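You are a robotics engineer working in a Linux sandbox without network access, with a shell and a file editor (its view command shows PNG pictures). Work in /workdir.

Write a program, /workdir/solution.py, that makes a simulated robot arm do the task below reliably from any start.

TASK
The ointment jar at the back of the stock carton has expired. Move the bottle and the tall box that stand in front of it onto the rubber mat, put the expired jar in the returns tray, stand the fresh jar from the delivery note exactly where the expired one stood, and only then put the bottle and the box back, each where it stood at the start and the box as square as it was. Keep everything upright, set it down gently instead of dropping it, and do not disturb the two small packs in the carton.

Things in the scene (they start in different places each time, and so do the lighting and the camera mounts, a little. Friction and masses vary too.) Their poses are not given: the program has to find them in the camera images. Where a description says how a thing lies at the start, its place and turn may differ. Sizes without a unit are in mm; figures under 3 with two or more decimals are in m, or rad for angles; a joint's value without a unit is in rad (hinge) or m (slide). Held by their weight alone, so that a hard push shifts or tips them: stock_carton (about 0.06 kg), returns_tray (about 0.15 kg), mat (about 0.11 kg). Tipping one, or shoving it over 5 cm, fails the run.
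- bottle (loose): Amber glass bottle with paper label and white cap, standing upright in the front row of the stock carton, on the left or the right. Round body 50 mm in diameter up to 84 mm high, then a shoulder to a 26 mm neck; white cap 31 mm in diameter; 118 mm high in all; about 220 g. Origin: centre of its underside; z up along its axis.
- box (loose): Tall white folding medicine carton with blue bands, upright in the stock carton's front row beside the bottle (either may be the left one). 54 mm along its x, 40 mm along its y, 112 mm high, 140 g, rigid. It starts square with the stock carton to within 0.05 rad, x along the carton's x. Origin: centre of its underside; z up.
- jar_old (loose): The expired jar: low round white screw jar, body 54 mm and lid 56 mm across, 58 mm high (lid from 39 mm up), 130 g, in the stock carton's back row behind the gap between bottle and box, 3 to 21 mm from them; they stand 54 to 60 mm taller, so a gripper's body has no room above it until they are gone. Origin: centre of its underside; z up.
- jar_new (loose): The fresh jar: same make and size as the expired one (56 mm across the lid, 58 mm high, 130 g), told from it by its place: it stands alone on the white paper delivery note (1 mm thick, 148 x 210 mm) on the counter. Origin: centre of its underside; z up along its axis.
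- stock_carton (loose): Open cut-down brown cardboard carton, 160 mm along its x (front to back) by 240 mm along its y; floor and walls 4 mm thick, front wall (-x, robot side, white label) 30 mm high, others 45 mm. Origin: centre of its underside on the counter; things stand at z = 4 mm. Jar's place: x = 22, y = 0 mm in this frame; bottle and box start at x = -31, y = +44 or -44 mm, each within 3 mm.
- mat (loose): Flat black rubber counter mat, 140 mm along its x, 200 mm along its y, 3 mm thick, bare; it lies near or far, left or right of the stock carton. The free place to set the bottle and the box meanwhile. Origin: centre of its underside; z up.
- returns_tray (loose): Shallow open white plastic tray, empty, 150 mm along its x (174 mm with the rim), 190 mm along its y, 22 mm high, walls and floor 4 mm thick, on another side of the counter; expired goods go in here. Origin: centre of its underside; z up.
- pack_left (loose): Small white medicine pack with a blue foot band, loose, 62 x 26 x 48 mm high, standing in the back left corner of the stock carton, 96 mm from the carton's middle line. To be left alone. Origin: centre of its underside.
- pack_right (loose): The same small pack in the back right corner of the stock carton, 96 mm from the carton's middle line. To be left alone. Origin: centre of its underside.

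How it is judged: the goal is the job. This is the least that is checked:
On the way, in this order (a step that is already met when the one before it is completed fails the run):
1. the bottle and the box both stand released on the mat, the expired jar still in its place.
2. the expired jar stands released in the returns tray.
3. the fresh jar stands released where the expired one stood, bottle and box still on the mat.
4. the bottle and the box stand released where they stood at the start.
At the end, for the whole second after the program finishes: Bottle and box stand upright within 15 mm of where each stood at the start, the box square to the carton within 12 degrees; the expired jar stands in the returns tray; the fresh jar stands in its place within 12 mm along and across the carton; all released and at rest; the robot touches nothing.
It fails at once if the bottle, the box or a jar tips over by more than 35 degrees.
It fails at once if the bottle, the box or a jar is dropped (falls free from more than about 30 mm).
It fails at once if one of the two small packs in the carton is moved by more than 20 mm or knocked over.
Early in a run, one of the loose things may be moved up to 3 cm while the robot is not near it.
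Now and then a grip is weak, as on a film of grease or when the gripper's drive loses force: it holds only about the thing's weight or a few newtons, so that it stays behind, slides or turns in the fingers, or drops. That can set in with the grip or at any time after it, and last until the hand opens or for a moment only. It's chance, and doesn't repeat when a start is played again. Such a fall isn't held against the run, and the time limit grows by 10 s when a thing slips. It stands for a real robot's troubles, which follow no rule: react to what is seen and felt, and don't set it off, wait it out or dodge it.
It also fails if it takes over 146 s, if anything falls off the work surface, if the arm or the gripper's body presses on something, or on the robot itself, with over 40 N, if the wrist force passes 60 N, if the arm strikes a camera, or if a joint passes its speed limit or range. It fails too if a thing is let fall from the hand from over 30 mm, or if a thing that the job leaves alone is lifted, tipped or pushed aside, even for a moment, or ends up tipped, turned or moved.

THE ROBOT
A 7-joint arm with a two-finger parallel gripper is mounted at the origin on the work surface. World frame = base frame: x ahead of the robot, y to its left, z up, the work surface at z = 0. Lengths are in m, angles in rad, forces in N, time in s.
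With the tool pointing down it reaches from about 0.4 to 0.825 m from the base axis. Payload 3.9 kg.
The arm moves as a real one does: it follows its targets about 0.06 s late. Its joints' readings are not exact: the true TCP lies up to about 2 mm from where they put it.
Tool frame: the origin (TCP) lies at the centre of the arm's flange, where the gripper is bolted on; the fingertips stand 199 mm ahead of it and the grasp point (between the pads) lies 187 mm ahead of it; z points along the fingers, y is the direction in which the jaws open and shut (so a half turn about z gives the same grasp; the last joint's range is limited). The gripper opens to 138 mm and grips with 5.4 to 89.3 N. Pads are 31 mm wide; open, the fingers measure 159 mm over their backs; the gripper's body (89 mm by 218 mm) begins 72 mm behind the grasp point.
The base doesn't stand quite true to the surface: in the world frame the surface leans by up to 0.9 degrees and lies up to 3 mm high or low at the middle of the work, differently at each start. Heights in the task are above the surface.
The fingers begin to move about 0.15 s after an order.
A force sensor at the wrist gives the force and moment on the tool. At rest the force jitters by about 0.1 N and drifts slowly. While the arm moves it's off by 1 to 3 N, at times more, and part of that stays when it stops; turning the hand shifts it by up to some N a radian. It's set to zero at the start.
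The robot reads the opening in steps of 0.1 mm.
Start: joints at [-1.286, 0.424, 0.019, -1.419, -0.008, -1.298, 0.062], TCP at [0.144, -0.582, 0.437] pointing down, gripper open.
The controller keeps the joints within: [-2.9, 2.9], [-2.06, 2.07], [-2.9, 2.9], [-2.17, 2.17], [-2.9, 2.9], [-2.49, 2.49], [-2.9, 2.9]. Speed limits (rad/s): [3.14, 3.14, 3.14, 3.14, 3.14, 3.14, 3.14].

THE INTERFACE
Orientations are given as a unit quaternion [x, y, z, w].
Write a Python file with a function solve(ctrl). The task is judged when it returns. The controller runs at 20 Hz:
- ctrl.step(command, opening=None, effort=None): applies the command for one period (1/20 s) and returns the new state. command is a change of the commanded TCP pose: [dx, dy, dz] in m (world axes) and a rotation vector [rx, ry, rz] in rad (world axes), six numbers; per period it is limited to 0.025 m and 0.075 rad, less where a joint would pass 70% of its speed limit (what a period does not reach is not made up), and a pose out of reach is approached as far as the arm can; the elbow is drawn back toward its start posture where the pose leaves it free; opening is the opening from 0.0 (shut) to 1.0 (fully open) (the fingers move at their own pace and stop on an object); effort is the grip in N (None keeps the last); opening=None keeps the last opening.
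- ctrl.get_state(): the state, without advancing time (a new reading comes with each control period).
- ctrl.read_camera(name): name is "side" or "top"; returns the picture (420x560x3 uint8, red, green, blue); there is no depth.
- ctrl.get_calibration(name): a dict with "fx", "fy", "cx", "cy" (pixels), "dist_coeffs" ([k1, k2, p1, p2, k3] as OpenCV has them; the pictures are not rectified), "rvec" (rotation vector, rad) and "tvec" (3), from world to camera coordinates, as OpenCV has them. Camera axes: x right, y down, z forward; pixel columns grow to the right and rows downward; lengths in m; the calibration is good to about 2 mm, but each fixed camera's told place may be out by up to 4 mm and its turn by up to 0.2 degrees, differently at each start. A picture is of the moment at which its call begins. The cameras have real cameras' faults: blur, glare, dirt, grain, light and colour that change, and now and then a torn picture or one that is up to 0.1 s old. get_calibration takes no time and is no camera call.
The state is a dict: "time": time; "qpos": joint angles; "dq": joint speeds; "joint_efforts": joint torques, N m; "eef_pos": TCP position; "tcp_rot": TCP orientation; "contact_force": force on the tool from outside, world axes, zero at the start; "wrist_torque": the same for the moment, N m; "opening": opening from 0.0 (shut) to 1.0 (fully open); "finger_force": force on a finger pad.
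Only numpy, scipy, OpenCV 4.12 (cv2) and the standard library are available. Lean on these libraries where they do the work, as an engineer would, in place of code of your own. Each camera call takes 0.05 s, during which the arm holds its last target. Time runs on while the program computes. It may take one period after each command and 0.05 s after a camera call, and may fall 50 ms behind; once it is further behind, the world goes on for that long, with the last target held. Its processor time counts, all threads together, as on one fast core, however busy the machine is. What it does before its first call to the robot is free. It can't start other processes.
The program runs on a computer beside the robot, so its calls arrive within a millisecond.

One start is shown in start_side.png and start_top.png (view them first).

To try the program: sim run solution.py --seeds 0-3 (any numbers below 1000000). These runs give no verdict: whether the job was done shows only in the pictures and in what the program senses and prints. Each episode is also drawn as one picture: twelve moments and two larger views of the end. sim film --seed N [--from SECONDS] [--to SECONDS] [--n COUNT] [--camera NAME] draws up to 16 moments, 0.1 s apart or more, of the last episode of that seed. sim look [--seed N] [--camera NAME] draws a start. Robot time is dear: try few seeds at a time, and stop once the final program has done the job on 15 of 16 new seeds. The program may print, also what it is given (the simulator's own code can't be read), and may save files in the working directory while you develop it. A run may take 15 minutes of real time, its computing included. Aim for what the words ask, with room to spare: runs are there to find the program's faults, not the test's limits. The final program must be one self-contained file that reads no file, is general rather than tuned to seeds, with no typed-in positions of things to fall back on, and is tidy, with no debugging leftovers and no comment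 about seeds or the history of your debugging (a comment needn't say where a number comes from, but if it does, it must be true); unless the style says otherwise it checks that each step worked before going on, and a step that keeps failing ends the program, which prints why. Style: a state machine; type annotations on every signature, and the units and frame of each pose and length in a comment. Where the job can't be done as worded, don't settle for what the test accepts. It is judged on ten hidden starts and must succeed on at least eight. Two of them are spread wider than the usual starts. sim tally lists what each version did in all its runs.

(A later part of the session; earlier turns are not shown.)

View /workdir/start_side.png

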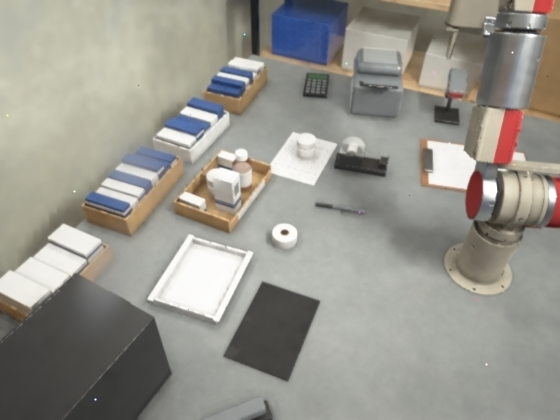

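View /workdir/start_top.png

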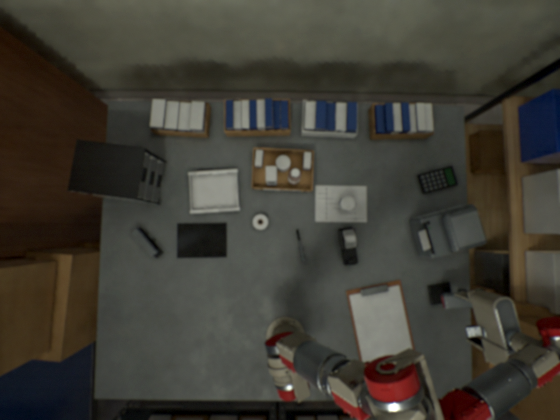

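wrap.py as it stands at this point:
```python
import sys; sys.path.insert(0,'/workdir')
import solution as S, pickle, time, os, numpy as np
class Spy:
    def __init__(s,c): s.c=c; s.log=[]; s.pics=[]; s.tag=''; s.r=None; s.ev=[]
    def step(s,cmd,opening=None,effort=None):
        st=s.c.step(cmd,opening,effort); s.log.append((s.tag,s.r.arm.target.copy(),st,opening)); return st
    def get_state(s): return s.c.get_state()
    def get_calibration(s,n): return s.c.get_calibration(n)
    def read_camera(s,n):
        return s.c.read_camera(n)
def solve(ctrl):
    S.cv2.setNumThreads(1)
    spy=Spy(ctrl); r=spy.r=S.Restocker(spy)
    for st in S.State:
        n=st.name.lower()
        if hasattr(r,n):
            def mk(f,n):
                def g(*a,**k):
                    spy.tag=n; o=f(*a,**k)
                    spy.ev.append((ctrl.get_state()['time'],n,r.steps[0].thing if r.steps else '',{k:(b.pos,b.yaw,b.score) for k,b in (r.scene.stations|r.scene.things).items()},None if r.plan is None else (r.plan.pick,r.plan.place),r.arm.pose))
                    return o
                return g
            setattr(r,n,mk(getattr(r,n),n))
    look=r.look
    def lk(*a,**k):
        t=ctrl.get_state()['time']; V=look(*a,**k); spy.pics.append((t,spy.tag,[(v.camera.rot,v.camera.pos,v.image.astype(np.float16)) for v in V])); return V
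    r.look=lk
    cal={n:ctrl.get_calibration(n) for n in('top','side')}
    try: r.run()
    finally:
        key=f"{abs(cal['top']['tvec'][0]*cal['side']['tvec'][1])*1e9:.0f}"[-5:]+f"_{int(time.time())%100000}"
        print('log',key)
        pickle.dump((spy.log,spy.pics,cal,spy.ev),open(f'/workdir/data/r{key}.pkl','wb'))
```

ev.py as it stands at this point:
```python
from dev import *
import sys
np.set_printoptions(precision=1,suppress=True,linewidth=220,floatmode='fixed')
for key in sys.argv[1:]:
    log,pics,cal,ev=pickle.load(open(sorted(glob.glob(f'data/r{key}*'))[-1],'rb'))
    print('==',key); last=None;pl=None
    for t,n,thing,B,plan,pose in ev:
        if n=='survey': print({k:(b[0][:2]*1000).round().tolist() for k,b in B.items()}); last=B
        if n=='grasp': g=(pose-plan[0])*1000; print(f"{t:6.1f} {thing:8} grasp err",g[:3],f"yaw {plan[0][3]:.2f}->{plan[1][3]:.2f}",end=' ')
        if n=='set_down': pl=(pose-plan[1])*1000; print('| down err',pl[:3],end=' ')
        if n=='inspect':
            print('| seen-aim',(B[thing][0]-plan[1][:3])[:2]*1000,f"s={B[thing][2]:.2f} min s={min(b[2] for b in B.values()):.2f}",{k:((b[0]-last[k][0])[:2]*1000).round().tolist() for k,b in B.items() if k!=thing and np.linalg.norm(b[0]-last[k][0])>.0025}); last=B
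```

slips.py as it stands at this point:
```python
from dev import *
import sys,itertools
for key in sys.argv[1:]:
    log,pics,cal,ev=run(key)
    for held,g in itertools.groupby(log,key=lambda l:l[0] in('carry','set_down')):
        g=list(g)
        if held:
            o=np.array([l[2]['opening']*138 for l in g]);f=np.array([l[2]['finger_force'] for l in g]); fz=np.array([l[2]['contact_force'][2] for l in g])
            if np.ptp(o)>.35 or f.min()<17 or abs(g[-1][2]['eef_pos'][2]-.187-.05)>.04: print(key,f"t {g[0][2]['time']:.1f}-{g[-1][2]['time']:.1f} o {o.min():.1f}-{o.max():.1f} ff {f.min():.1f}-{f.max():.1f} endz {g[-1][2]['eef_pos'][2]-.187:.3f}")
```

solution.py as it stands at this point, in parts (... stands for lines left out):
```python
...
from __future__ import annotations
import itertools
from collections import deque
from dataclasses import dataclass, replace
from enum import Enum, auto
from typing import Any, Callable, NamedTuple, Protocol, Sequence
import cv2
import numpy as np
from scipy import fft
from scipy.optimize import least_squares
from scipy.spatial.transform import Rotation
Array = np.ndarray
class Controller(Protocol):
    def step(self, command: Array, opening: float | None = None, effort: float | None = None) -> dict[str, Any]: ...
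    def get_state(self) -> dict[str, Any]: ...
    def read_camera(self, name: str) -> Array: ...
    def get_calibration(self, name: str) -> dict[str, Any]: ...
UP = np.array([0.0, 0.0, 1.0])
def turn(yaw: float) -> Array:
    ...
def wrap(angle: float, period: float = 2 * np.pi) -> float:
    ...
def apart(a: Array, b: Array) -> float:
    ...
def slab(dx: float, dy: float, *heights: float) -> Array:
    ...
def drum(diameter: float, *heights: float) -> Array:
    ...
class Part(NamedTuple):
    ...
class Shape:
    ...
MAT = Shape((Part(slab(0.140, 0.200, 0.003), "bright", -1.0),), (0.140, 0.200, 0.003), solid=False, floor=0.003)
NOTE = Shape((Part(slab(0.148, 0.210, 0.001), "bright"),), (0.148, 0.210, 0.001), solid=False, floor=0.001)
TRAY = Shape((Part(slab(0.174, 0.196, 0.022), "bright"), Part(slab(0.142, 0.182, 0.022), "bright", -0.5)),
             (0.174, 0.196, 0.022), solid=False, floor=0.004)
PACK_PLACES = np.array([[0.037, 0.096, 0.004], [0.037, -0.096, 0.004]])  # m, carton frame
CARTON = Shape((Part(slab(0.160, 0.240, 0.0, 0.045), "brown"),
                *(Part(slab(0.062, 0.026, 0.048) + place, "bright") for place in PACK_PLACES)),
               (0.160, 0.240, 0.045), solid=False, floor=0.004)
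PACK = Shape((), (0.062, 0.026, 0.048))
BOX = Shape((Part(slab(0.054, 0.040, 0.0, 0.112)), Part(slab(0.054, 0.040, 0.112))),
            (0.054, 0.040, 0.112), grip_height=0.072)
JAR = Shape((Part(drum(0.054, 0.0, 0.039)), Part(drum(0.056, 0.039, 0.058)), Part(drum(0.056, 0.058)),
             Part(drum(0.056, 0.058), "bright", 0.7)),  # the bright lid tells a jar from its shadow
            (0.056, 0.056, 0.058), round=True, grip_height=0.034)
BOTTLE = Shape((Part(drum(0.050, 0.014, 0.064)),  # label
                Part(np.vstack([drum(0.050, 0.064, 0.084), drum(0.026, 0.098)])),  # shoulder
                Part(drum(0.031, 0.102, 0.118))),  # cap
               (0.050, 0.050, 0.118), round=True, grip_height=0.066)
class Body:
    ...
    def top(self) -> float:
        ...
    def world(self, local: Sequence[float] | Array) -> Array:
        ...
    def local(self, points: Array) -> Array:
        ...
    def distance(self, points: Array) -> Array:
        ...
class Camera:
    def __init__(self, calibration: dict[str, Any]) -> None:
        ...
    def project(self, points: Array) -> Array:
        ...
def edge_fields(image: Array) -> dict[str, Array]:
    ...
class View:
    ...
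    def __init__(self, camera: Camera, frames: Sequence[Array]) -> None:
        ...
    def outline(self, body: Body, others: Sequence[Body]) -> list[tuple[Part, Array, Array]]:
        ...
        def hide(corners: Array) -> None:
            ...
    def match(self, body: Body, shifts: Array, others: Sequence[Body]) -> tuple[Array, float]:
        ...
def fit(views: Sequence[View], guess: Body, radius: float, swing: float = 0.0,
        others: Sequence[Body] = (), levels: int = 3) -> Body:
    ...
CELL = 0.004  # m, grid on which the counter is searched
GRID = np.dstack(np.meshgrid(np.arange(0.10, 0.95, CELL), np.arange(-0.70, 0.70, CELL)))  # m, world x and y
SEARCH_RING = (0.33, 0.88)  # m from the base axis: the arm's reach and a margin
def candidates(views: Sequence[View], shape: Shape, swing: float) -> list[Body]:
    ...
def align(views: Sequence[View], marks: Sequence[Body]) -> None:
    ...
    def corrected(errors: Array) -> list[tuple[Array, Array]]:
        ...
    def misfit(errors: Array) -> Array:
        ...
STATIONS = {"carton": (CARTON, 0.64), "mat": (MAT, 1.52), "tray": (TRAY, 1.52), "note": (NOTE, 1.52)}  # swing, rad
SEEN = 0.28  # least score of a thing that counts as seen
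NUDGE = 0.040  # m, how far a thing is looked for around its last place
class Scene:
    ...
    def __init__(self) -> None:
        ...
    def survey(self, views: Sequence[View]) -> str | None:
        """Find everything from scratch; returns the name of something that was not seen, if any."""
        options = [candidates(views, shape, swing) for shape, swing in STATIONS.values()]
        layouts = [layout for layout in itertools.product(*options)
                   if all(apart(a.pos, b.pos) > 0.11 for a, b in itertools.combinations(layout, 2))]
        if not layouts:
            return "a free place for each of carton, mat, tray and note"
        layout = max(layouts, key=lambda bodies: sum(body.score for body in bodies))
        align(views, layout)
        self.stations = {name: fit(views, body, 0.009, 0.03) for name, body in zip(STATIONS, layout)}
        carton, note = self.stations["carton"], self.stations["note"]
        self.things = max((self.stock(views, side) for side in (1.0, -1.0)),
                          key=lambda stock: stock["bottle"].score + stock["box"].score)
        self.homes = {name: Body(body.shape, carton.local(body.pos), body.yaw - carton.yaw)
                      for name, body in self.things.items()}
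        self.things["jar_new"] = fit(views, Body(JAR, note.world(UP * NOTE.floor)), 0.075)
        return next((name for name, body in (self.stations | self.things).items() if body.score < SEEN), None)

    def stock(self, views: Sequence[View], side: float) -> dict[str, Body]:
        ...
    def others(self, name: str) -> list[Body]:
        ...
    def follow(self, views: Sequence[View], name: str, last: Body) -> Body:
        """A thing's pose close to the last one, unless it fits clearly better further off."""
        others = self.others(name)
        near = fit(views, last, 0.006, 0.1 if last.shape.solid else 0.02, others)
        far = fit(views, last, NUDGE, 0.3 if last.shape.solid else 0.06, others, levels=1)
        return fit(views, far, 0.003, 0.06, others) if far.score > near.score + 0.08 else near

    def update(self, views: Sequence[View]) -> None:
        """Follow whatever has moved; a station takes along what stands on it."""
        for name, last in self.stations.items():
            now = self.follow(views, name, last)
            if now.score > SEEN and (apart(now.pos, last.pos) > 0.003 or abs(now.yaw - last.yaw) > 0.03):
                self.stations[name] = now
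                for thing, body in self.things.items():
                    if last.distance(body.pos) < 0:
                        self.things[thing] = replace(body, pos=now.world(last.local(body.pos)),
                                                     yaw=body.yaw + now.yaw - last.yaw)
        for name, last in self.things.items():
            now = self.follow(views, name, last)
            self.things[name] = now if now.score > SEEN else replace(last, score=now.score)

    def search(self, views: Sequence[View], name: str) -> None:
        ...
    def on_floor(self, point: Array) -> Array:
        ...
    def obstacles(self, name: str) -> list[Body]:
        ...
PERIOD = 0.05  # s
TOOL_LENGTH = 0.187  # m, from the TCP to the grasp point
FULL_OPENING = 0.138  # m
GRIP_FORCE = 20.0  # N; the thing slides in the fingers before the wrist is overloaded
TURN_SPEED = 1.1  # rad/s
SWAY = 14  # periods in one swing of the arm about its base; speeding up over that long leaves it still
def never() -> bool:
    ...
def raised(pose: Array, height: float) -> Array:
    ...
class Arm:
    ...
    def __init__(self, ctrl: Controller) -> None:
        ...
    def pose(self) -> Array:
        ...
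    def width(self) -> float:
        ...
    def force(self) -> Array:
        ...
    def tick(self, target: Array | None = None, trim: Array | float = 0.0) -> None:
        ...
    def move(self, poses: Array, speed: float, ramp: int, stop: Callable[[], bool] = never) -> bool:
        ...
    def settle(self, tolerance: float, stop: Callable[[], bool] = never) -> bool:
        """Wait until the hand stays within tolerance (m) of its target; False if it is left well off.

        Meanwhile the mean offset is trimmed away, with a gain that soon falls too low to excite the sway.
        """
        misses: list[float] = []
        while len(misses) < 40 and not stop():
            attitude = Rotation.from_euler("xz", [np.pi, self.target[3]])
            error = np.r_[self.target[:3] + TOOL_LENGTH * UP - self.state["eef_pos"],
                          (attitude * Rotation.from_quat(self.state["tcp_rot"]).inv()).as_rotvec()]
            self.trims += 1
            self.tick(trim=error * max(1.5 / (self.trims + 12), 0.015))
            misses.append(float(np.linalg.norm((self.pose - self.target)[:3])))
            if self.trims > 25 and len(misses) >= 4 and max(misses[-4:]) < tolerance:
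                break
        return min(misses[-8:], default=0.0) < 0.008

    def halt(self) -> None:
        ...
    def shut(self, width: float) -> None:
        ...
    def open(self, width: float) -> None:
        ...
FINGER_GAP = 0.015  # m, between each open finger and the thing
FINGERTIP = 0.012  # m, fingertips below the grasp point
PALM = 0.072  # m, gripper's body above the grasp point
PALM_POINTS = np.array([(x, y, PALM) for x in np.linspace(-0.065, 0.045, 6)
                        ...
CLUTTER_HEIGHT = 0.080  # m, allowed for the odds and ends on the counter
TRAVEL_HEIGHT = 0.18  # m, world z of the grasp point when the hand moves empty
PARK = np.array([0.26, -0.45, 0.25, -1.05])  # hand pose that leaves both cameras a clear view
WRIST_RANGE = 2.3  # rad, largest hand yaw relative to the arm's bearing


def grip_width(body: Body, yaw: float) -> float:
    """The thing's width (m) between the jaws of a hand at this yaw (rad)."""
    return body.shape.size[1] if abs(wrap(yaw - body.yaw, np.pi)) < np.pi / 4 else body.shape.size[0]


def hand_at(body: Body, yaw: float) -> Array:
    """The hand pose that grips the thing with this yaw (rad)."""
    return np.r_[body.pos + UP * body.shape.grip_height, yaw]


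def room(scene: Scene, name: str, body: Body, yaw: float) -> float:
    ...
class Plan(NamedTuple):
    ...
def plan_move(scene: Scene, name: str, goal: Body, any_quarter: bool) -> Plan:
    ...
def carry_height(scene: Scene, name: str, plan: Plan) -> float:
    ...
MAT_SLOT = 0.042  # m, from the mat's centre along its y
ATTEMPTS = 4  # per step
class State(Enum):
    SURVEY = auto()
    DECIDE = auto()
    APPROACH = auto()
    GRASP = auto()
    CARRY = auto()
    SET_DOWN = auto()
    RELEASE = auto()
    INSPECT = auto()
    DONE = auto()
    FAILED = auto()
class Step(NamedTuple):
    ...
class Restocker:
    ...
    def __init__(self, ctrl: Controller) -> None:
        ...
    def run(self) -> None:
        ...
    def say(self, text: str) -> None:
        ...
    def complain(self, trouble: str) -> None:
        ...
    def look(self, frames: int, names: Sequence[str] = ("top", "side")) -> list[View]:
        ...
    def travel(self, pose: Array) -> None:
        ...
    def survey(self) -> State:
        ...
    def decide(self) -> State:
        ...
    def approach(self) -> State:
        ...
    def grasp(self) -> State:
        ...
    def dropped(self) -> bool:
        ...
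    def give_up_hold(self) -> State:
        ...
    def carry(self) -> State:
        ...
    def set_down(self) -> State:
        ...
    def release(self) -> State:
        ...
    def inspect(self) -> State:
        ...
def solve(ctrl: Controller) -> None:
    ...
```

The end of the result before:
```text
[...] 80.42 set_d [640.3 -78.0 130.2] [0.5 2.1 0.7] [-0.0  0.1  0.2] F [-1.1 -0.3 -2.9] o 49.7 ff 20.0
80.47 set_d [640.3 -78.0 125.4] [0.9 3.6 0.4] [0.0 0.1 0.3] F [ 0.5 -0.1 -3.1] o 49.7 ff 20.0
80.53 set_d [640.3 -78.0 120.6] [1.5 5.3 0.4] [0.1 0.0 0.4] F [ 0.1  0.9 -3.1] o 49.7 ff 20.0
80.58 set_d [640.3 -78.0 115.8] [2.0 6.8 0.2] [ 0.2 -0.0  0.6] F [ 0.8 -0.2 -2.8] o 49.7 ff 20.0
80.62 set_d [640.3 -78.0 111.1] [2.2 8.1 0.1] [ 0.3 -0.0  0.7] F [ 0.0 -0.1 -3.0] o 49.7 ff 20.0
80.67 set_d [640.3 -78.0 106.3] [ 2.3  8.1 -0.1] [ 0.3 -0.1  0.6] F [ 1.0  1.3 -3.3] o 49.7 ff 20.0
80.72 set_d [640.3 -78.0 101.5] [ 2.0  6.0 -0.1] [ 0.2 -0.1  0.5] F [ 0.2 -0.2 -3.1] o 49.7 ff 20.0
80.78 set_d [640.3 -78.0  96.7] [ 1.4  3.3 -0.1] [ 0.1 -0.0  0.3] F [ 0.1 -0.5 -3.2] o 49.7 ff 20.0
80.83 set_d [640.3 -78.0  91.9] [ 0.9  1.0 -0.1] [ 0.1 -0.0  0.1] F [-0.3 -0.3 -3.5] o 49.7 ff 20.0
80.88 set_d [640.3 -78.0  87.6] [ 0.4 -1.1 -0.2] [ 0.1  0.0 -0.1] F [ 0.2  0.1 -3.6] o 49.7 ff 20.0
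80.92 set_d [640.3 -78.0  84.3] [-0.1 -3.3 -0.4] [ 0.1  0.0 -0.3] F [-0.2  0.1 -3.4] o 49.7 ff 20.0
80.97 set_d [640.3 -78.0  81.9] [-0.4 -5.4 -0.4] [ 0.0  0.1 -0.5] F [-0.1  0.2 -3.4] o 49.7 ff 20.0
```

```bash
cd /workdir; cat > exp3.py <<'E'
import sys; sys.path.insert(0,'/workdir')
import numpy as np, solution as S
np.set_printoptions(precision=0,suppress=True,linewidth=250)
class A(S.Arm):
    K=0; e=0; u=0; E=[]
    def tick(s,target=None,trim=0.0):
        t=np.array([-s.target[1],s.target[0],0]); r=np.linalg.norm(t); t/=r
        prev=getattr(s,'prev',s.target)
        e=(s.pose-prev)[:3]@t; u=np.clip(-s.K*(e-s.e),-.006,.006); s.e=e; s.prev=s.target
        d=u-s.u; s.u=u; s.E.append(e*1000)
        vec=u*t; dv=vec-getattr(s,'vec',0); s.vec=vec
        super().tick(target,trim+np.r_[dv,0,0,d/r])
def solve(ctrl):
    a=A(ctrl)
    a.move(np.array([.64,-.05,.18,0]),.45,14); a.settle(.001)
    for K in(0,1.0,2.0):
        a.K=K
        for p in([.38,.28,.18,1.5],[.57,-.4,.18,0],[.64,-.05,.18,0]):
            a.move(np.array(p),.35,14); a.E.clear()
            for i in range(26): a.tick()
            print(K,p[:2],np.array(a.E).round().astype(int))
E
sim run exp3.py --seeds 4
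```

```text
seed 4: ran (37.15 s)
  peaks (forces smoothed over 0.04 s; joint_speed as a share of its limit): {'wrist_N': 14.29, 'joint_speed': 0.48}
  printed:
    0 [0.38, 0.28] [ 4  3  2  1  0 -1 -1 -2 -3 -4 -3 -3 -2 -1 -1  0  1  1  2  1  1  1  1  1  1  1]
    0 [0.57, -0.4] [-5 -4 -2 -1  0  1  1  1  1  1  1  2  2  1  1  1  1  1  1  1  1  1  1  1  1  1]
    0 [0.64, -0.05] [3 3 2 2 2 2 1 1 1 1 1 1 1 1 1 1 1 1 1 1 1 1 1 1 1 1]
    1.0 [0.38, 0.28] [ 2  2  3  3  1 -1 -2 -3 -3 -3 -3 -2 -1 -1  0  0  0  1  1  2  2  3  3  4  4  4]
    1.0 [0.57, -0.4] [-3  0  2  1  0 -2 -3 -1  0  1  2  2  2  2  2  2  1  1  0  0 -1 -1  0  1  1  1]
    1.0 [0.64, -0.05] [ 4  6  5  2  0 -3 -4 -1  1  4  4  2  1  0 -1 -2 -1  0  1  1  2  2  2  2  2  2]
    2.0 [0.38, 0.28] [ -8   8  15   1 -12  -8   9  11  -4 -16  -5  12  10  -5 -12   2  14   9  -5  -9   5  17   7  -7 -10   5]
    2.0 [0.57, -0.4] [ 2 -5  5 18 25 15  6 -3  4 17 22 16  9  1  4 15 21 17 10  3  5 12 19 19 12  6]
    2.0 [0.64, -0.05] [ 6 -1  7 17 22 15  8 -1  5 15 20 15  9  0  4 12 17 16 11  6  4  8 15 19 15 10]
seed 4 drawn, picture: /workdir/pics/film_25_4.png
1 run
```

```bash
cd /workdir; python3 - <<'E'
s=open('solution.py').read()

# settle: amplitude aware
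a=s.index('        misses: list[float] = []'); b=s.index('    def halt(')
s=s[:a]+'''        swings: list[float] = []  # m, amplitudes
        while len(swings) < 36 and not stop():
            before = self.pose[:3]
            attitude = Rotation.from_euler("xz", [np.pi, self.target[3]])
            error = np.r_[self.target[:3] + TOOL_LENGTH * UP - self.state["eef_pos"],
                          (attitude * Rotation.from_quat(self.state["tcp_rot"]).inv()).as_rotvec()]
            self.trims += 1
            self.tick(trim=error * max(1.5 / (self.trims + 12), 0.015))
            now = self.pose[:3]
            swings.append(float(np.linalg.norm([now - self.target[:3], (now - before) * SWAY / (2 * np.pi)])))
            if self.trims > 25 and len(swings) >= 3 and max(swings[-3:]) < tolerance:
                break
        return min(swings[-8:], default=0.0) < 0.010

'''+s[b:]

a=s.index('def room('); 
s=s[:a]+'''class HandEye:
    """Learns how far the cameras place things from where the hand finds them, as a linear field."""

    NOISE = 0.0015  # m, of one observation

    def __init__(self) -> None:
        self.rows, self.values = np.eye(6), np.zeros(6)  # the prior: no offset

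    @staticmethod
    def basis(point: Array) -> Array:
        """Offset (m, world x and y) at a world point per standard deviation of each coefficient."""
        return np.kron([0.005, 0.008 * (point[0] - 0.55), 0.008 * point[1]], np.eye(2))

    def for_hand(self, seen: Array) -> Array:
        """Where the hand finds a point that the cameras see (m, world frame)."""
        coefficients = np.linalg.lstsq(self.rows, self.values, rcond=None)[0]
        return seen - np.r_[self.basis(seen) @ coefficients, 0.0]

    def learn(self, before: Array, pick: Array, place: Array, after: Array) -> None:
        """From a thing seen before and after (m, world frame) a move between two hand poses.

        The jaws centre the thing between them, while its offset along the pads is carried over.
        """
        carried = np.outer(turn(place[3])[:2, 0], turn(pick[3])[:2, 0])
        surprise = (self.for_hand(after) - place[:3])[:2] - carried @ (self.for_hand(before) - pick[:3])[:2]
        if np.linalg.norm(surprise) < (0.016 if len(self.values) == 6 else 0.010):
            value = (after - place[:3])[:2] - carried @ (before - pick[:3])[:2]
            self.rows = np.vstack([self.rows, (self.basis(after) - carried @ self.basis(before)) / self.NOISE])
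            self.values = np.r_[self.values, value / self.NOISE]


class Spot(NamedTuple):
    """One end of a move."""
    body: Body  # the thing standing there, as the cameras see it
    hand: Array  # the hand pose that grips it there
    sidestep: Array  # change of hand pose that keeps it clear of its neighbours on the way up or down


class Plan(NamedTuple):
    source: Spot
    target: Spot
    width: float  # m, between the jaws


class Planner:
    """Plans the move of one thing among the others."""

    def __init__(self, scene: Scene, hand_eye: HandEye, name: str) -> None:
        self.scene, self.hand_eye = scene, hand_eye
        self.body = scene.things[name]
        self.obstacles = scene.obstacles(name)

    def clearance(self, points: Array, enough: float) -> float:
        """Least distance (m), up to enough, of level world points from whatever reaches their height."""
        return min([enough] + [other.distance(points).min() for other in self.obstacles
                               if other.top + 0.012 > points[0, 2]])

    def merit(self, body: Body, yaw: float) -> float:
        """How good (m, mostly clearance) a yaw (rad) is for the open hand around the body."""
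        if abs(yaw - np.arctan2(body.pos[1], body.pos[0])) > WRIST_RANGE:
            return -np.inf
        hand = Body(body.shape, body.world(UP * body.shape.grip_height), yaw)
        inner = grip_width(body, yaw) / 2 + FINGER_GAP  # m, hand frame
        fingers = hand.world([(x, side * y, -FINGERTIP) for x in (-0.0155, 0.0, 0.0155)
                              for y in (inner, inner + 0.0105) for side in (-1, 1)])
        palm = hand.world(PALM_POINTS)
        # Beyond the outermost stations stands equipment of unknown height.
        edges = [station.world(slab(*station.shape.size[:2], 0.0))[:, 1] for station in self.scene.stations.values()]
        overhang = max(palm[:, 1].max() - np.max(edges), np.min(edges) - palm[:, 1].min())  # m
        # Gripping across the carton inside it and along it outside shows HandEye both directions.
        carton = self.scene.stations["carton"]
        usual = carton.yaw + (0.0 if carton.distance(body.pos) < 0 else np.pi / 2)  # rad
        return (self.clearance(fingers, 0.012) + self.clearance(palm, 0.025) - 0.3 * max(overhang + 0.02, 0.0)
                - 0.004 * abs(wrap(yaw - usual, np.pi)) - 0.0005 * abs(yaw - PARK[3]))

    def spot(self, body: Body, yaw: float) -> Spot:
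        dx, dy, _ = body.shape.size
        edge = body.world(drum(dx, 0.02) if body.shape.round else
                          np.vstack([slab(dx, dy, 0.02), slab(dx, 0.0, 0.02), slab(0.0, dy, 0.02)]))
        shifts = [np.array([x, y, 0.0]) for x, y in itertools.product(np.linspace(-0.009, 0.009, 7), repeat=2)]
        shift = max(shifts, key=lambda d: self.clearance(edge + d, 0.018) - 0.3 * np.linalg.norm(d))
        return Spot(body, np.r_[self.hand_eye.for_hand(body.world(UP * body.shape.grip_height)), yaw], np.r_[shift, 0.0])

    def plan(self, goal: Body, any_quarter: bool) -> Plan:
        """The best yaws at both ends; any_quarter lets the box end up turned by right angles."""
        body = self.body
        if body.shape.round:
            yaws = self.scene.stations["carton"].yaw + np.arange(-9, 10) * np.pi / 8
            pick, place = (max(yaws, key=lambda yaw: self.merit(end, yaw)) for end in (body, goal))
        else:
            quarters = np.arange(4) * np.pi / 2
            goals = [replace(goal, yaw=goal.yaw + quarter) for quarter in (quarters if any_quarter else [0.0])]
            options = [(wrap(body.yaw + quarter), wrap(end.yaw + quarter), end) for quarter in quarters for end in goals]
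            pick, place, goal = max(options, key=lambda option: (
                self.merit(body, option[0]) + self.merit(option[2], option[1]) - 0.2 * grip_width(body, option[0])))
        return Plan(self.spot(body, pick), self.spot(goal, place), grip_width(body, pick))

    def carry_height(self, plan: Plan) -> float:
        """World z (m) of the grasp point at which the held thing clears all that is under its way."""
        way = np.linspace(plan.source.body.pos, plan.target.body.pos, 60)
        tops = [other.top for other in self.obstacles if other.distance(way).min() < 0.052]
        return max([CLUTTER_HEIGHT, *tops]) + 0.02 + self.body.shape.grip_height


# ------------------------------------------------------------------------------------- state machine

MAT_SLOT = 0.045  # m, from the mat's centre along its y
COMFORT = (0.42, 0.80)  # m from the base axis, where the arm reaches with ease
ATTEMPTS = 4  # per step


class State(Enum):
    SURVEY = auto()
    DECIDE = auto()
    APPROACH = auto()
    GRASP = auto()
    LIFT = auto()
    CARRY = auto()
    SET_DOWN = auto()
    RELEASE = auto()
    RECOVER = auto()
    INSPECT = auto()
    DONE = auto()
    FAILED = auto()


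class Step(NamedTuple):
    thing: str
    station: str
    goal: Body  # m and rad, station frame
    tolerance: float  # m


class Restocker:
    """Works through the steps. Each state has a method of its name, which returns the next state."""

    def __init__(self, ctrl: Controller) -> None:
        self.ctrl = ctrl
        self.arm = Arm(ctrl)
        self.cameras: dict[str, Camera] = {}
        self.scene = Scene()
        self.hand_eye = HandEye()
        self.steps: deque[Step] = deque()
        self.attempts = 0  # at the current step
        self.trouble = ""  # what last went wrong
        self.planner: Planner
        self.plan: Plan
        self.grips: list[Array] = []  # hand poses at the grip and the release of a move without trouble

    def run(self) -> None:
        state = State.SURVEY
        while state not in (State.DONE, State.FAILED):
            state = getattr(self, state.name.lower())()
        self.say("job done" if state is State.DONE else f"giving up: {self.trouble}")

    def say(self, text: str) -> None:
        print(f"{self.ctrl.get_state()['time']:6.1f} s  {text}")

    def complain(self, trouble: str) -> None:
        self.trouble = trouble
        self.grips = []
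        self.say(trouble)

    def look(self, frames: int, names: Sequence[str] = ("top", "side")) -> list[View]:
        shots = [[self.ctrl.read_camera(name) for name in names] for _ in range(frames)]
        return [View(self.cameras[name], pictures) for name, pictures in zip(names, zip(*shots))]

    def travel(self, pose: Array) -> None:
        """Take the empty hand up and then around the base to a hand pose."""
        if self.arm.target[2] < TRAVEL_HEIGHT - 0.001:
            self.arm.move(raised(self.arm.target, TRAVEL_HEIGHT), 0.3, 5)
        ends = np.array([self.arm.target, pose])
        polar = np.column_stack([np.hypot(ends[:, 0], ends[:, 1]), np.arctan2(ends[:, 1], ends[:, 0]), ends[:, 2:]])
        radii, bearings, heights, yaws = np.linspace(*polar, 12)[1:].T
        self.arm.move(np.column_stack([radii * np.cos(bearings), radii * np.sin(bearings), heights, yaws]), 0.47, SWAY)

    def goal(self) -> Body:
        """Where the current thing is to stand; outside the carton the aim gives way a little to the arm's reach."""
        step = self.steps[0]
        station = self.scene.stations[step.station]
        pos = station.world(step.goal.pos)
        if step.station != "carton":
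            radius = np.hypot(pos[0], pos[1])
            pos[0] += np.clip((np.clip(radius, *COMFORT) - radius) * radius / pos[0], -0.025, 0.025)
        return Body(step.goal.shape, pos, station.yaw + step.goal.yaw)

    def dropped(self) -> bool:
        return self.arm.width < 0.020

    def slipping(self) -> bool:
        return abs(self.arm.width - self.plan.width) > 0.004 or self.arm.state["finger_force"] < 0.5 * GRIP_FORCE

    def survey(self) -> State:
        """Find everything and lay out the steps."""
        self.cameras = {name: Camera(self.ctrl.get_calibration(name)) for name in ("top", "side")}
        missing = self.scene.survey(self.look(5))
        if missing:
            self.complain(f"cannot see {missing}")
            self.attempts += 1
            return State.SURVEY if self.attempts < ATTEMPTS else State.FAILED
        things, homes, mat = self.scene.things, self.scene.homes, self.scene.stations["mat"]
        # The one nearer the mat goes first and to the far slot, so that neither passes over the other.
        first, second = sorted(("bottle", "box"), key=lambda name: apart(things[name].pos, mat.pos))
        far = np.copysign(MAT_SLOT, -mat.local(self.scene.stations["carton"].pos)[1])  # m, mat frame
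        self.steps.extend([
            Step(first, "mat", Body(things[first].shape, np.array([0.0, far, MAT.floor])), 0.018),
            Step(second, "mat", Body(things[second].shape, np.array([0.0, -far, MAT.floor])), 0.018),
            Step("jar_old", "tray", Body(JAR, UP * TRAY.floor), 0.035),
            Step("jar_new", "carton", homes["jar_old"], 0.006),
            Step(second, "carton", homes[second], 0.008),
            Step(first, "carton", homes[first], 0.008)])
        self.attempts = 0
        return State.DECIDE

    def decide(self) -> State:
        """Tick off the current step if the cameras show it done; otherwise plan a try at it."""
        step, goal = self.steps[0], self.goal()
        body = self.scene.things[step.thing]
        miss = apart(body.pos, goal.pos)  # m
        skew = abs(wrap(body.yaw - goal.yaw, np.pi)) if body.shape is BOX and step.station == "carton" else 0.0
        if miss < step.tolerance and skew < 0.12:
            self.say(f"{step.thing} is in place ({step.station}), {miss * 1000:.0f} mm from the aim")
            self.steps.popleft()
            self.attempts = 0
            return State.DECIDE if self.steps else State.DONE
        if self.attempts and miss < 0.05:
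            self.complain(f"{step.thing} stands {miss * 1000:.0f} mm and {np.degrees(skew):.0f} degrees off")
        if self.attempts == ATTEMPTS:
            return State.FAILED
        self.attempts += 1
        self.planner = Planner(self.scene, self.hand_eye, step.thing)
        self.plan = self.planner.plan(goal, step.station == "mat")
        return State.APPROACH

    def approach(self) -> State:
        """Hover over the thing and check that it is still there."""
        name, source = self.steps[0].thing, self.plan.source
        self.arm.jaws = self.plan.width + 2 * FINGER_GAP
        self.travel(raised(source.hand, TRAVEL_HEIGHT))
        now = self.scene.follow(self.look(3, ["side"]), name, source.body)
        if self.attempts == 1 and now.score > SEEN and apart(now.pos, source.body.pos) > 0.010:
            self.complain(f"{name} has moved")
            return State.INSPECT
        if not self.arm.settle(0.005):
            self.complain(f"the hand does not get to {name}")
            return State.INSPECT
        return State.GRASP

    def grasp(self) -> State:
        name, arm = self.steps[0].thing, self.arm
        free = arm.force[2]
        if not arm.move(self.plan.source.hand, 0.12, 5, lambda: arm.force[2] - free > 7.0):
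            arm.halt()
            self.complain(f"the fingers met something on the way down to {name}")
            return State.INSPECT
        arm.settle(0.004)
        arm.shut(self.plan.width)
        if self.slipping():
            self.complain(f"no firm grip on {name}: {arm.width * 1000:.0f} mm, {arm.state['finger_force']:.0f} N")
            arm.open(self.plan.width + 2 * FINGER_GAP)
            return State.INSPECT
        self.grips = [arm.pose]
        return State.LIFT

    def lift(self) -> State:
        """Raise the thing to carrying height; if it slips meanwhile, it goes back where it stood."""
        source = self.plan.source
        clear = source.hand + source.sidestep
        way = [raised(clear, clear[2] + 0.015), raised(clear, self.planner.carry_height(self.plan))]
        if self.arm.move(np.array(way), 0.16, 5, self.slipping):
            self.look(3, ["side"])
            return State.CARRY
        self.complain(f"{self.steps[0].thing} is slipping")
        self.plan = self.plan._replace(target=source)
        return State.SET_DOWN

    def carry(self) -> State:
        """Take the thing over its goal, and follow the mat if that has been moved since the last look."""
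        def over_target() -> bool:
            pose = raised(self.plan.target.hand + self.plan.target.sidestep, self.arm.target[2])
            return self.arm.move(pose, 0.28, SWAY, self.dropped)

        if over_target() and self.steps[0].station == "mat":
            last = self.scene.stations["mat"]
            now = self.scene.follow(self.look(3, ["side"]), "mat", last)
            if now.score > 2 * SEEN and apart(now.pos, last.pos) > 0.005:
                self.scene.shift("mat", now)
                target = self.plan.target
                self.plan = self.plan._replace(
                    target=self.planner.spot(replace(target.body, pos=self.goal().pos), target.hand[3]))
                over_target()
        return State.SET_DOWN

    def lower(self, pose: Array, speed: float, ramp: int, threshold: float) -> bool:
        """Go down to a hand pose; True if the wrist's load eased by threshold (N) on the way."""
        arm = self.arm
        hanging = arm.force[2]
        stopped = self.dropped() or not arm.move(
            pose, speed, ramp, lambda: self.dropped() or arm.force[2] - hanging > threshold)
        if stopped:
            arm.halt()
        return stopped

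    def set_down(self) -> State:
        """Lower the thing until the wrist feels the floor."""
        arm, target = self.arm, self.plan.target
        floor = target.hand[2]  # m, world z of the grasp point
        arm.settle(0.005, self.dropped)
        way = [raised(target.hand + target.sidestep, min(floor + 0.028, arm.target[2])),
               raised(target.hand, min(floor + 0.012, arm.target[2]))]
        if not self.lower(np.array(way), 0.09, 5, 5.0):
            arm.settle(0.003, self.dropped)
            self.lower(raised(target.hand, floor - 0.014), 0.022, 1, 2.5)
        if self.dropped():
            return State.RECOVER
        if arm.pose[2] > floor + 0.012 or self.slipping():
            self.complain(f"{self.steps[0].thing} touched down {(arm.pose[2] - floor) * 1000:.0f} mm early")
        return State.RELEASE

    def release(self) -> State:
        self.grips.append(self.arm.pose)
        self.arm.open(self.plan.width + 2 * FINGER_GAP)
        self.scene.things[self.steps[0].thing] = self.plan.target.body
        return State.INSPECT

    def recover(self) -> State:
        """Find a thing that has left the hand."""
        name = self.steps[0].thing
        self.complain(f"{name} slipped out of the hand")
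        self.scene.things[name] = replace(self.scene.things[name], pos=self.scene.on_floor(self.arm.pose))
        self.travel(PARK)
        self.scene.search(self.look(4), name)
        return State.INSPECT

    def inspect(self) -> State:
        """Get out of the cameras' way and see where everything stands."""
        self.travel(PARK)
        self.scene.update(self.look(4))
        body = self.scene.things[self.steps[0].thing]
        if len(self.grips) == 2 and body.score > 1.5 * SEEN:
            self.hand_eye.learn(self.plan.source.body.pos, *self.grips, body.pos)
        self.grips = []
        return State.DECIDE


def solve(ctrl: Controller) -> None:
    cv2.setNumThreads(1)
    Restocker(ctrl).run()
'''
a=s.index('def hand_at('); b=s.index('class HandEye')
s=s[:a]+s[b:]
a=s.index('    def update(self, views'); b=s.index('        for name, last in self.things.items():')
s=s[:a]+'''    def shift(self, name: str, now: Body) -> None:
        """Note a station's new pose; it takes along what stands on it."""
        last, self.stations[name] = self.stations[name], now
        for thing, body in self.things.items():
            if last.distance(body.pos) < 0:
                self.things[thing] = replace(body, pos=now.world(last.local(body.pos)), yaw=body.yaw + now.yaw - last.yaw)

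    def update(self, views: Sequence[View]) -> None:
        """Follow whatever has moved."""
        for name, last in self.stations.items():
            now = self.follow(views, name, last)
            if now.score > SEEN and (apart(now.pos, last.pos) > 0.003 or abs(now.yaw - last.yaw) > 0.03):
                self.shift(name, now)
'''+s[b:]
s=s.replace("body.yaw - carton.yaw)\n","np.clip(body.yaw - carton.yaw, -0.03, 0.03))\n")
open('solution.py','w').write(s)
w=open('wrap.py').read()
w=w.replace("None if r.plan is None else (r.plan.pick,r.plan.place)","None if not hasattr(r,'plan') else (r.plan.source.hand,r.plan.target.hand,r.plan.target.body.pos,r.plan.source.sidestep,r.plan.target.sidestep)")
w=w.replace("v.image.astype(np.float16)","np.clip(v.image+.5,0,255).astype(np.uint8)")
open('wrap.py','w').write(w)
e=open('ev.py').read()
e=e.replace("(B[thing][0]-plan[1][:3])[:2]*1000,","(B[thing][0]-plan[2])[:2]*1000,'bias',(plan[2]-plan[1][:3])[:2]*1000,'side',plan[3][:2]*1000,plan[4][:2]*1000,")
open('ev.py','w').write(e)
s=open('slips.py').read().replace("in('carry','set_down')","in('lift','carry','set_down')"); open('slips.py','w').write(s)
E
rm data/r[0-9]*; time sim run wrap.py --seeds 1,5,6,7 | tee out.txt | grep -v drawn; K=$(grep " log " out.txt | awk '{print $2}'); python3 ev.py $K; python3 slips.py $K
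```

```text
seed 1: ran (109.88 s, 8.28 s of it while the program computed)
  peaks (forces smoothed over 0.04 s; joint_speed as a share of its limit): {'wrist_N': 11.84, 'joint_speed': 0.41}
  printed:
      23.5 s  bottle is in place (mat), 8 mm from the aim
      37.5 s  box is in place (mat), 3 mm from the aim
      52.0 s  jar_old is in place (tray), 2 mm from the aim
      66.6 s  jar_new stands 7 mm and 0 degrees off
      79.0 s  jar_new is in place (carton), 3 mm from the aim
      93.6 s  box is in place (carton), 1 mm from the aim
     108.5 s  bottle is in place (carton), 3 mm from the aim
     108.5 s  job done
    log 55952_24027
seed 5: ran (93.67 s, 2.92 s of it while the program computed)
  peaks (forces smoothed over 0.04 s; joint_speed as a share of its limit): {'wrist_N': 10.04, 'joint_speed': 0.5}
  printed:
      19.1 s  box is in place (mat), 2 mm from the aim
      33.2 s  bottle is in place (mat), 1 mm from the aim
      46.8 s  jar_old is in place (tray), 6 mm from the aim
      62.0 s  jar_new is in place (carton), 5 mm from the aim
      76.6 s  bottle is in place (carton), 6 mm from the aim
      92.3 s  box is in place (carton), 3 mm from the aim
      92.3 s  job done
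    log 06008_23999
seed 6: ran (91.17 s, 3.42 s of it while the program computed)
  peaks (forces smoothed over 0.04 s; joint_speed as a share of its limit): {'wrist_N': 11.6, 'joint_speed': 0.48}
  printed:
      18.2 s  box is in place (mat), 5 mm from the aim
      32.3 s  bottle is in place (mat), 1 mm from the aim
      48.2 s  jar_old is in place (tray), 4 mm from the aim
      61.6 s  jar_new is in place (carton), 2 mm from the aim
      75.5 s  bottle is in place (carton), 4 mm from the aim
      89.8 s  box is in place (carton), 0 mm from the aim
      89.8 s  job done
    log 09024_24002
seed 7: ran (93.02 s, 3.12 s of it while the program computed)
  peaks (forces smoothed over 0.04 s; joint_speed as a share of its limit): {'wrist_N': 8.94, 'joint_speed': 0.51}
  printed:
      18.4 s  bottle is in place (mat), 0 mm from the aim
      32.2 s  box is in place (mat), 1 mm from the aim
      45.5 s  jar_old is in place (tray), 3 mm from the aim
      60.8 s  jar_new is in place (carton), 1 mm from the aim
      75.4 s  box is in place (carton), 4 mm from the aim
      91.7 s  bottle is in place (carton), 3 mm from the aim
      91.7 s  job done
    log 13293_24006
4 run
== 55952_24027
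{'carton': [644.0, -32.0], 'mat': [570.0, 235.0], 'tray': [355.0, -345.0], 'note': [555.0, -375.0], 'bottle': [602.0, 10.0], 'box': [619.0, -81.0], 'jar_old': [663.0, -26.0], 'jar_new': [553.0, -349.0]}
  12.3 bottle   grasp err [-1.9 -2.3 -0.3] yaw 0.18->1.76 | down err [ 0.3 -0.5  0.3] | seen-aim [-2.5  7.2] bias [0.0 0.0] side [0.0 0.0] [0.0 0.0] s=0.85 min s=0.63 {'mat': [-9.0, -19.0]}
  27.7 box      grasp err [ 0.5 -1.8  0.6] yaw 0.23->-1.58 | down err [ 0.1 -0.4  1.3] | seen-aim [-1.3  2.5] bias [-2.2  3.2] side [ 3.0 -9.0] [0.0 0.0] s=1.02 min s=0.63 {}
  43.8 jar_old  grasp err [-0.7 -1.0 -0.5] yaw 0.18->-1.39 | down err [ 0.5 -0.4  3.5] | seen-aim [1.2 1.7] bias [-0.9  4.0] side [0.0 0.0] [0.0 0.0] s=0.64 min s=0.64 {}
  56.0 jar_new  grasp err [ 1.0 -0.7 -0.8] yaw -1.39->0.18 | down err [ 3.5  2.7 -2.3] | seen-aim [4.2 5.5] bias [-1.8  5.1] side [0.0 0.0] [0.0 0.0] s=0.97 min s=0.67 {}
  71.1 jar_new  grasp err [-1.2 -0.8 -0.9] yaw 0.18->0.18 | down err [ 0.6 -0.6 -0.9] | seen-aim [1.2 2.3] bias [-2.3  6.8] side [0.0 0.0] [0.0 0.0] s=0.98 min s=0.66 {}
  83.7 box      grasp err [ 0.5 -0.4 -0.1] yaw -1.56->0.21 | down err [ 1.0  0.4 -0.5] | seen-aim [-0.5  0.5] bias [-2.5  7.6] side [0.0 0.0] [ 0.0 -3.0] s=0.91 min s=0.66 {}
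  99.3 bottle   grasp err [-1.0  5.0 -0.9] yaw 1.76->0.18 | down err [ 1.0  0.4 -1.5] | seen-aim [-1.8 -2.3] bias [-2.8  6.8] side [0.0 0.0] [0.0 0.0] s=0.65 min s=0.64 {}
== 06008_23999
{'carton': [615.0, -69.0], 'mat': [303.0, 337.0], 'tray': [517.0, -314.0], 'note': [509.0, 360.0], 'bottle': [579.0, -109.0], 'box': [590.0, -25.0], 'jar_old': [638.0, -73.0], 'jar_new': [505.0, 380.0]}
   7.9 box      grasp err [-2.4 -0.8 -0.0] yaw -0.14->1.50 | down err [0.2 0.1 4.7] | seen-aim [0.5 1.8] bias [0.0 0.0] side [-3.0  9.0] [0.0 0.0] s=1.04 min s=0.38 {'mat': [19.0, -14.0]}
  23.1 bottle   grasp err [-0.1 -0.3  0.7] yaw -0.09->1.48 | down err [-0.1 -0.7  5.5] | seen-aim [-1.2 -0.7] bias [ 0.1 -0.3] side [0.0 0.0] [0.0 0.0] s=0.86 min s=0.36 {}
  37.6 jar_old  grasp err [ 0.1 -0.4  0.4] yaw -0.09->-1.66 | down err [-0.2 -0.9 -2.5] | seen-aim [-0.5  6.0] bias [-0.3 -0.5] side [0.0 0.0] [0.0 0.0] s=0.46 min s=0.37 {}
  52.4 jar_new  grasp err [-2.1  1.6 -0.3] yaw 1.48->-0.09 | down err [ 0.2 -0.3 -5.9] | seen-aim [-4.8 -1.7] bias [0.7 3.3] side [0.0 0.0] [0.0 0.0] s=0.90 min s=0.47 {}
  67.3 bottle   grasp err [-0.8 -2.0 -0.7] yaw 1.48->-0.09 | down err [ 0.6 -0.3 -5.4] | seen-aim [ 4.2 -4.8] bias [0.6 3.1] side [0.0 0.0] [-3.0 -6.0] s=0.72 min s=0.47 {}
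  82.7 box      grasp err [-0.6 -0.4 -0.4] yaw 1.50->-0.12 | down err [ 0.3  0.0 -5.4] | seen-aim [ 3.0 -1.8] bias [1.4 1.7] side [0.0 0.0] [-3.0  9.0] s=0.64 min s=0.46 {'jar_new': [1.0, -3.0]}
== 09024_24002
{'carton': [672.0, 54.0], 'mat': [544.0, -275.0], 'tray': [369.0, 244.0], 'note': [401.0, -212.0], 'bottle': [642.0, 98.0], 'box': [636.0, 13.0], 'jar_old': [694.0, 53.0], 'jar_new': [399.0, -209.0]}
   8.6 box      grasp err [-1.2  0.8 -0.4] yaw -0.04->-1.59 | down err [ 0.2 -0.1  0.1] | seen-aim [ 3.0 -3.7] bias [0.0 0.0] side [ 0.0 -9.0] [0.0 0.0] s=0.85 min s=0.63 {'mat': [-18.0, -10.0]}
  23.5 bottle   grasp err [-2.0  0.0 -1.1] yaw -0.06->-1.63 | down err [0.4 0.1 0.2] | seen-aim [ 0.7 -0.2] bias [ 2.1 -3.2] side [0.0 6.0] [0.0 0.0] s=0.80 min s=0.79 {}
  38.7 jar_old  grasp err [-0.9 -0.3 -0.6] yaw -0.06->-1.63 | down err [ 0.1 -0.1  3.2] | seen-aim [-3.5 -0.7] bias [ 1.8 -1.4] side [0.0 0.0] [0.0 0.0] s=0.59 min s=0.59 {}
  52.1 jar_new  grasp err [ 0.7  0.6 -0.2] yaw -0.84->-0.06 | down err [ 0.5 -0.3 -2.2] | seen-aim [1.8 0.7] bias [ 0.7 -0.8] side [0.0 0.0] [0.0 0.0] s=1.05 min s=0.56 {}
  65.4 bottle   grasp err [ 0.1 -0.5 -1.5] yaw -1.63->-0.06 | down err [ 3.2 -0.0 -2.4] | seen-aim [ 2.5 -2.5] bias [ 0.4 -0.0] side [0.0 0.0] [0.0 3.0] s=0.64 min s=0.60 {}
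  79.2 box      grasp err [ 0.4 -0.8 -2.1] yaw -1.61->-0.04 | down err [ 1.8 -0.6 -3.3] | seen-aim [0.0 0.0] bias [ 1.3 -1.4] side [0.0 0.0] [ 0.0 -6.0] s=0.77 min s=0.61 {}
== 13293_24006
{'carton': [684.0, -68.0], 'mat': [598.0, 312.0], 'tray': [414.0, -277.0], 'note': [433.0, 184.0], 'bottle': [657.0, -24.0], 'box': [645.0, -106.0], 'jar_old': [706.0, -69.0], 'jar_new': [436.0, 166.0]}
   8.2 bottle   grasp err [-2.2 -0.1 -0.4] yaw -0.10->1.47 | down err [-0.3  0.2  4.1] | seen-aim [ 0.0 -0.5] bias [0.0 0.0] side [0.0 6.0] [0.0 0.0] s=0.84 min s=0.46 {'tray': [23.0, 8.0]}
  22.5 box      grasp err [-0.0 -0.3  0.6] yaw -0.12->-1.52 | down err [-0.1 -0.2  4.8] | seen-aim [0.5 1.3] bias [ 0.3 -1.9] side [ 0.0 -9.0] [0.0 0.0] s=0.89 min s=0.49 {}
  36.8 jar_old  grasp err [-1.6 -0.3 -0.9] yaw -0.10->-1.67 | down err [-0.2 -0.7 -5.4] | seen-aim [0.0 2.5] bias [ 1.7 -0.8] side [0.0 0.0] [0.0 0.0] s=0.54 min s=0.47 {}
  50.3 jar_new  grasp err [-2.4 -1.2 -1.0] yaw -1.67->-0.10 | down err [-0.3 -0.4 -1.4] | seen-aim [-1.2  0.0] bias [1.8 1.4] side [0.0 0.0] [0.0 0.0] s=0.98 min s=0.57 {}
  65.7 box      grasp err [-0.3 -0.3 -0.3] yaw -1.51->-0.12 | down err [-0.4 -0.6 -4.5] | seen-aim [-0.7 -4.0] bias [1.9 1.9] side [0.0 0.0] [ 0.0 -9.0] s=0.69 min s=0.57 {}
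  82.3 bottle   grasp err [-1.3 -1.7 -1.7] yaw 1.47->-0.10 | down err [ 0.3 -0.3 -5.5] | seen-aim [ 1.8 -2.3] bias [1.9 0.3] side [0.0 0.0] [0.0 6.0] s=0.58 min s=0.57 {}

real	3m49.744s
user	0m0.071s
sys	0m0.068s
```

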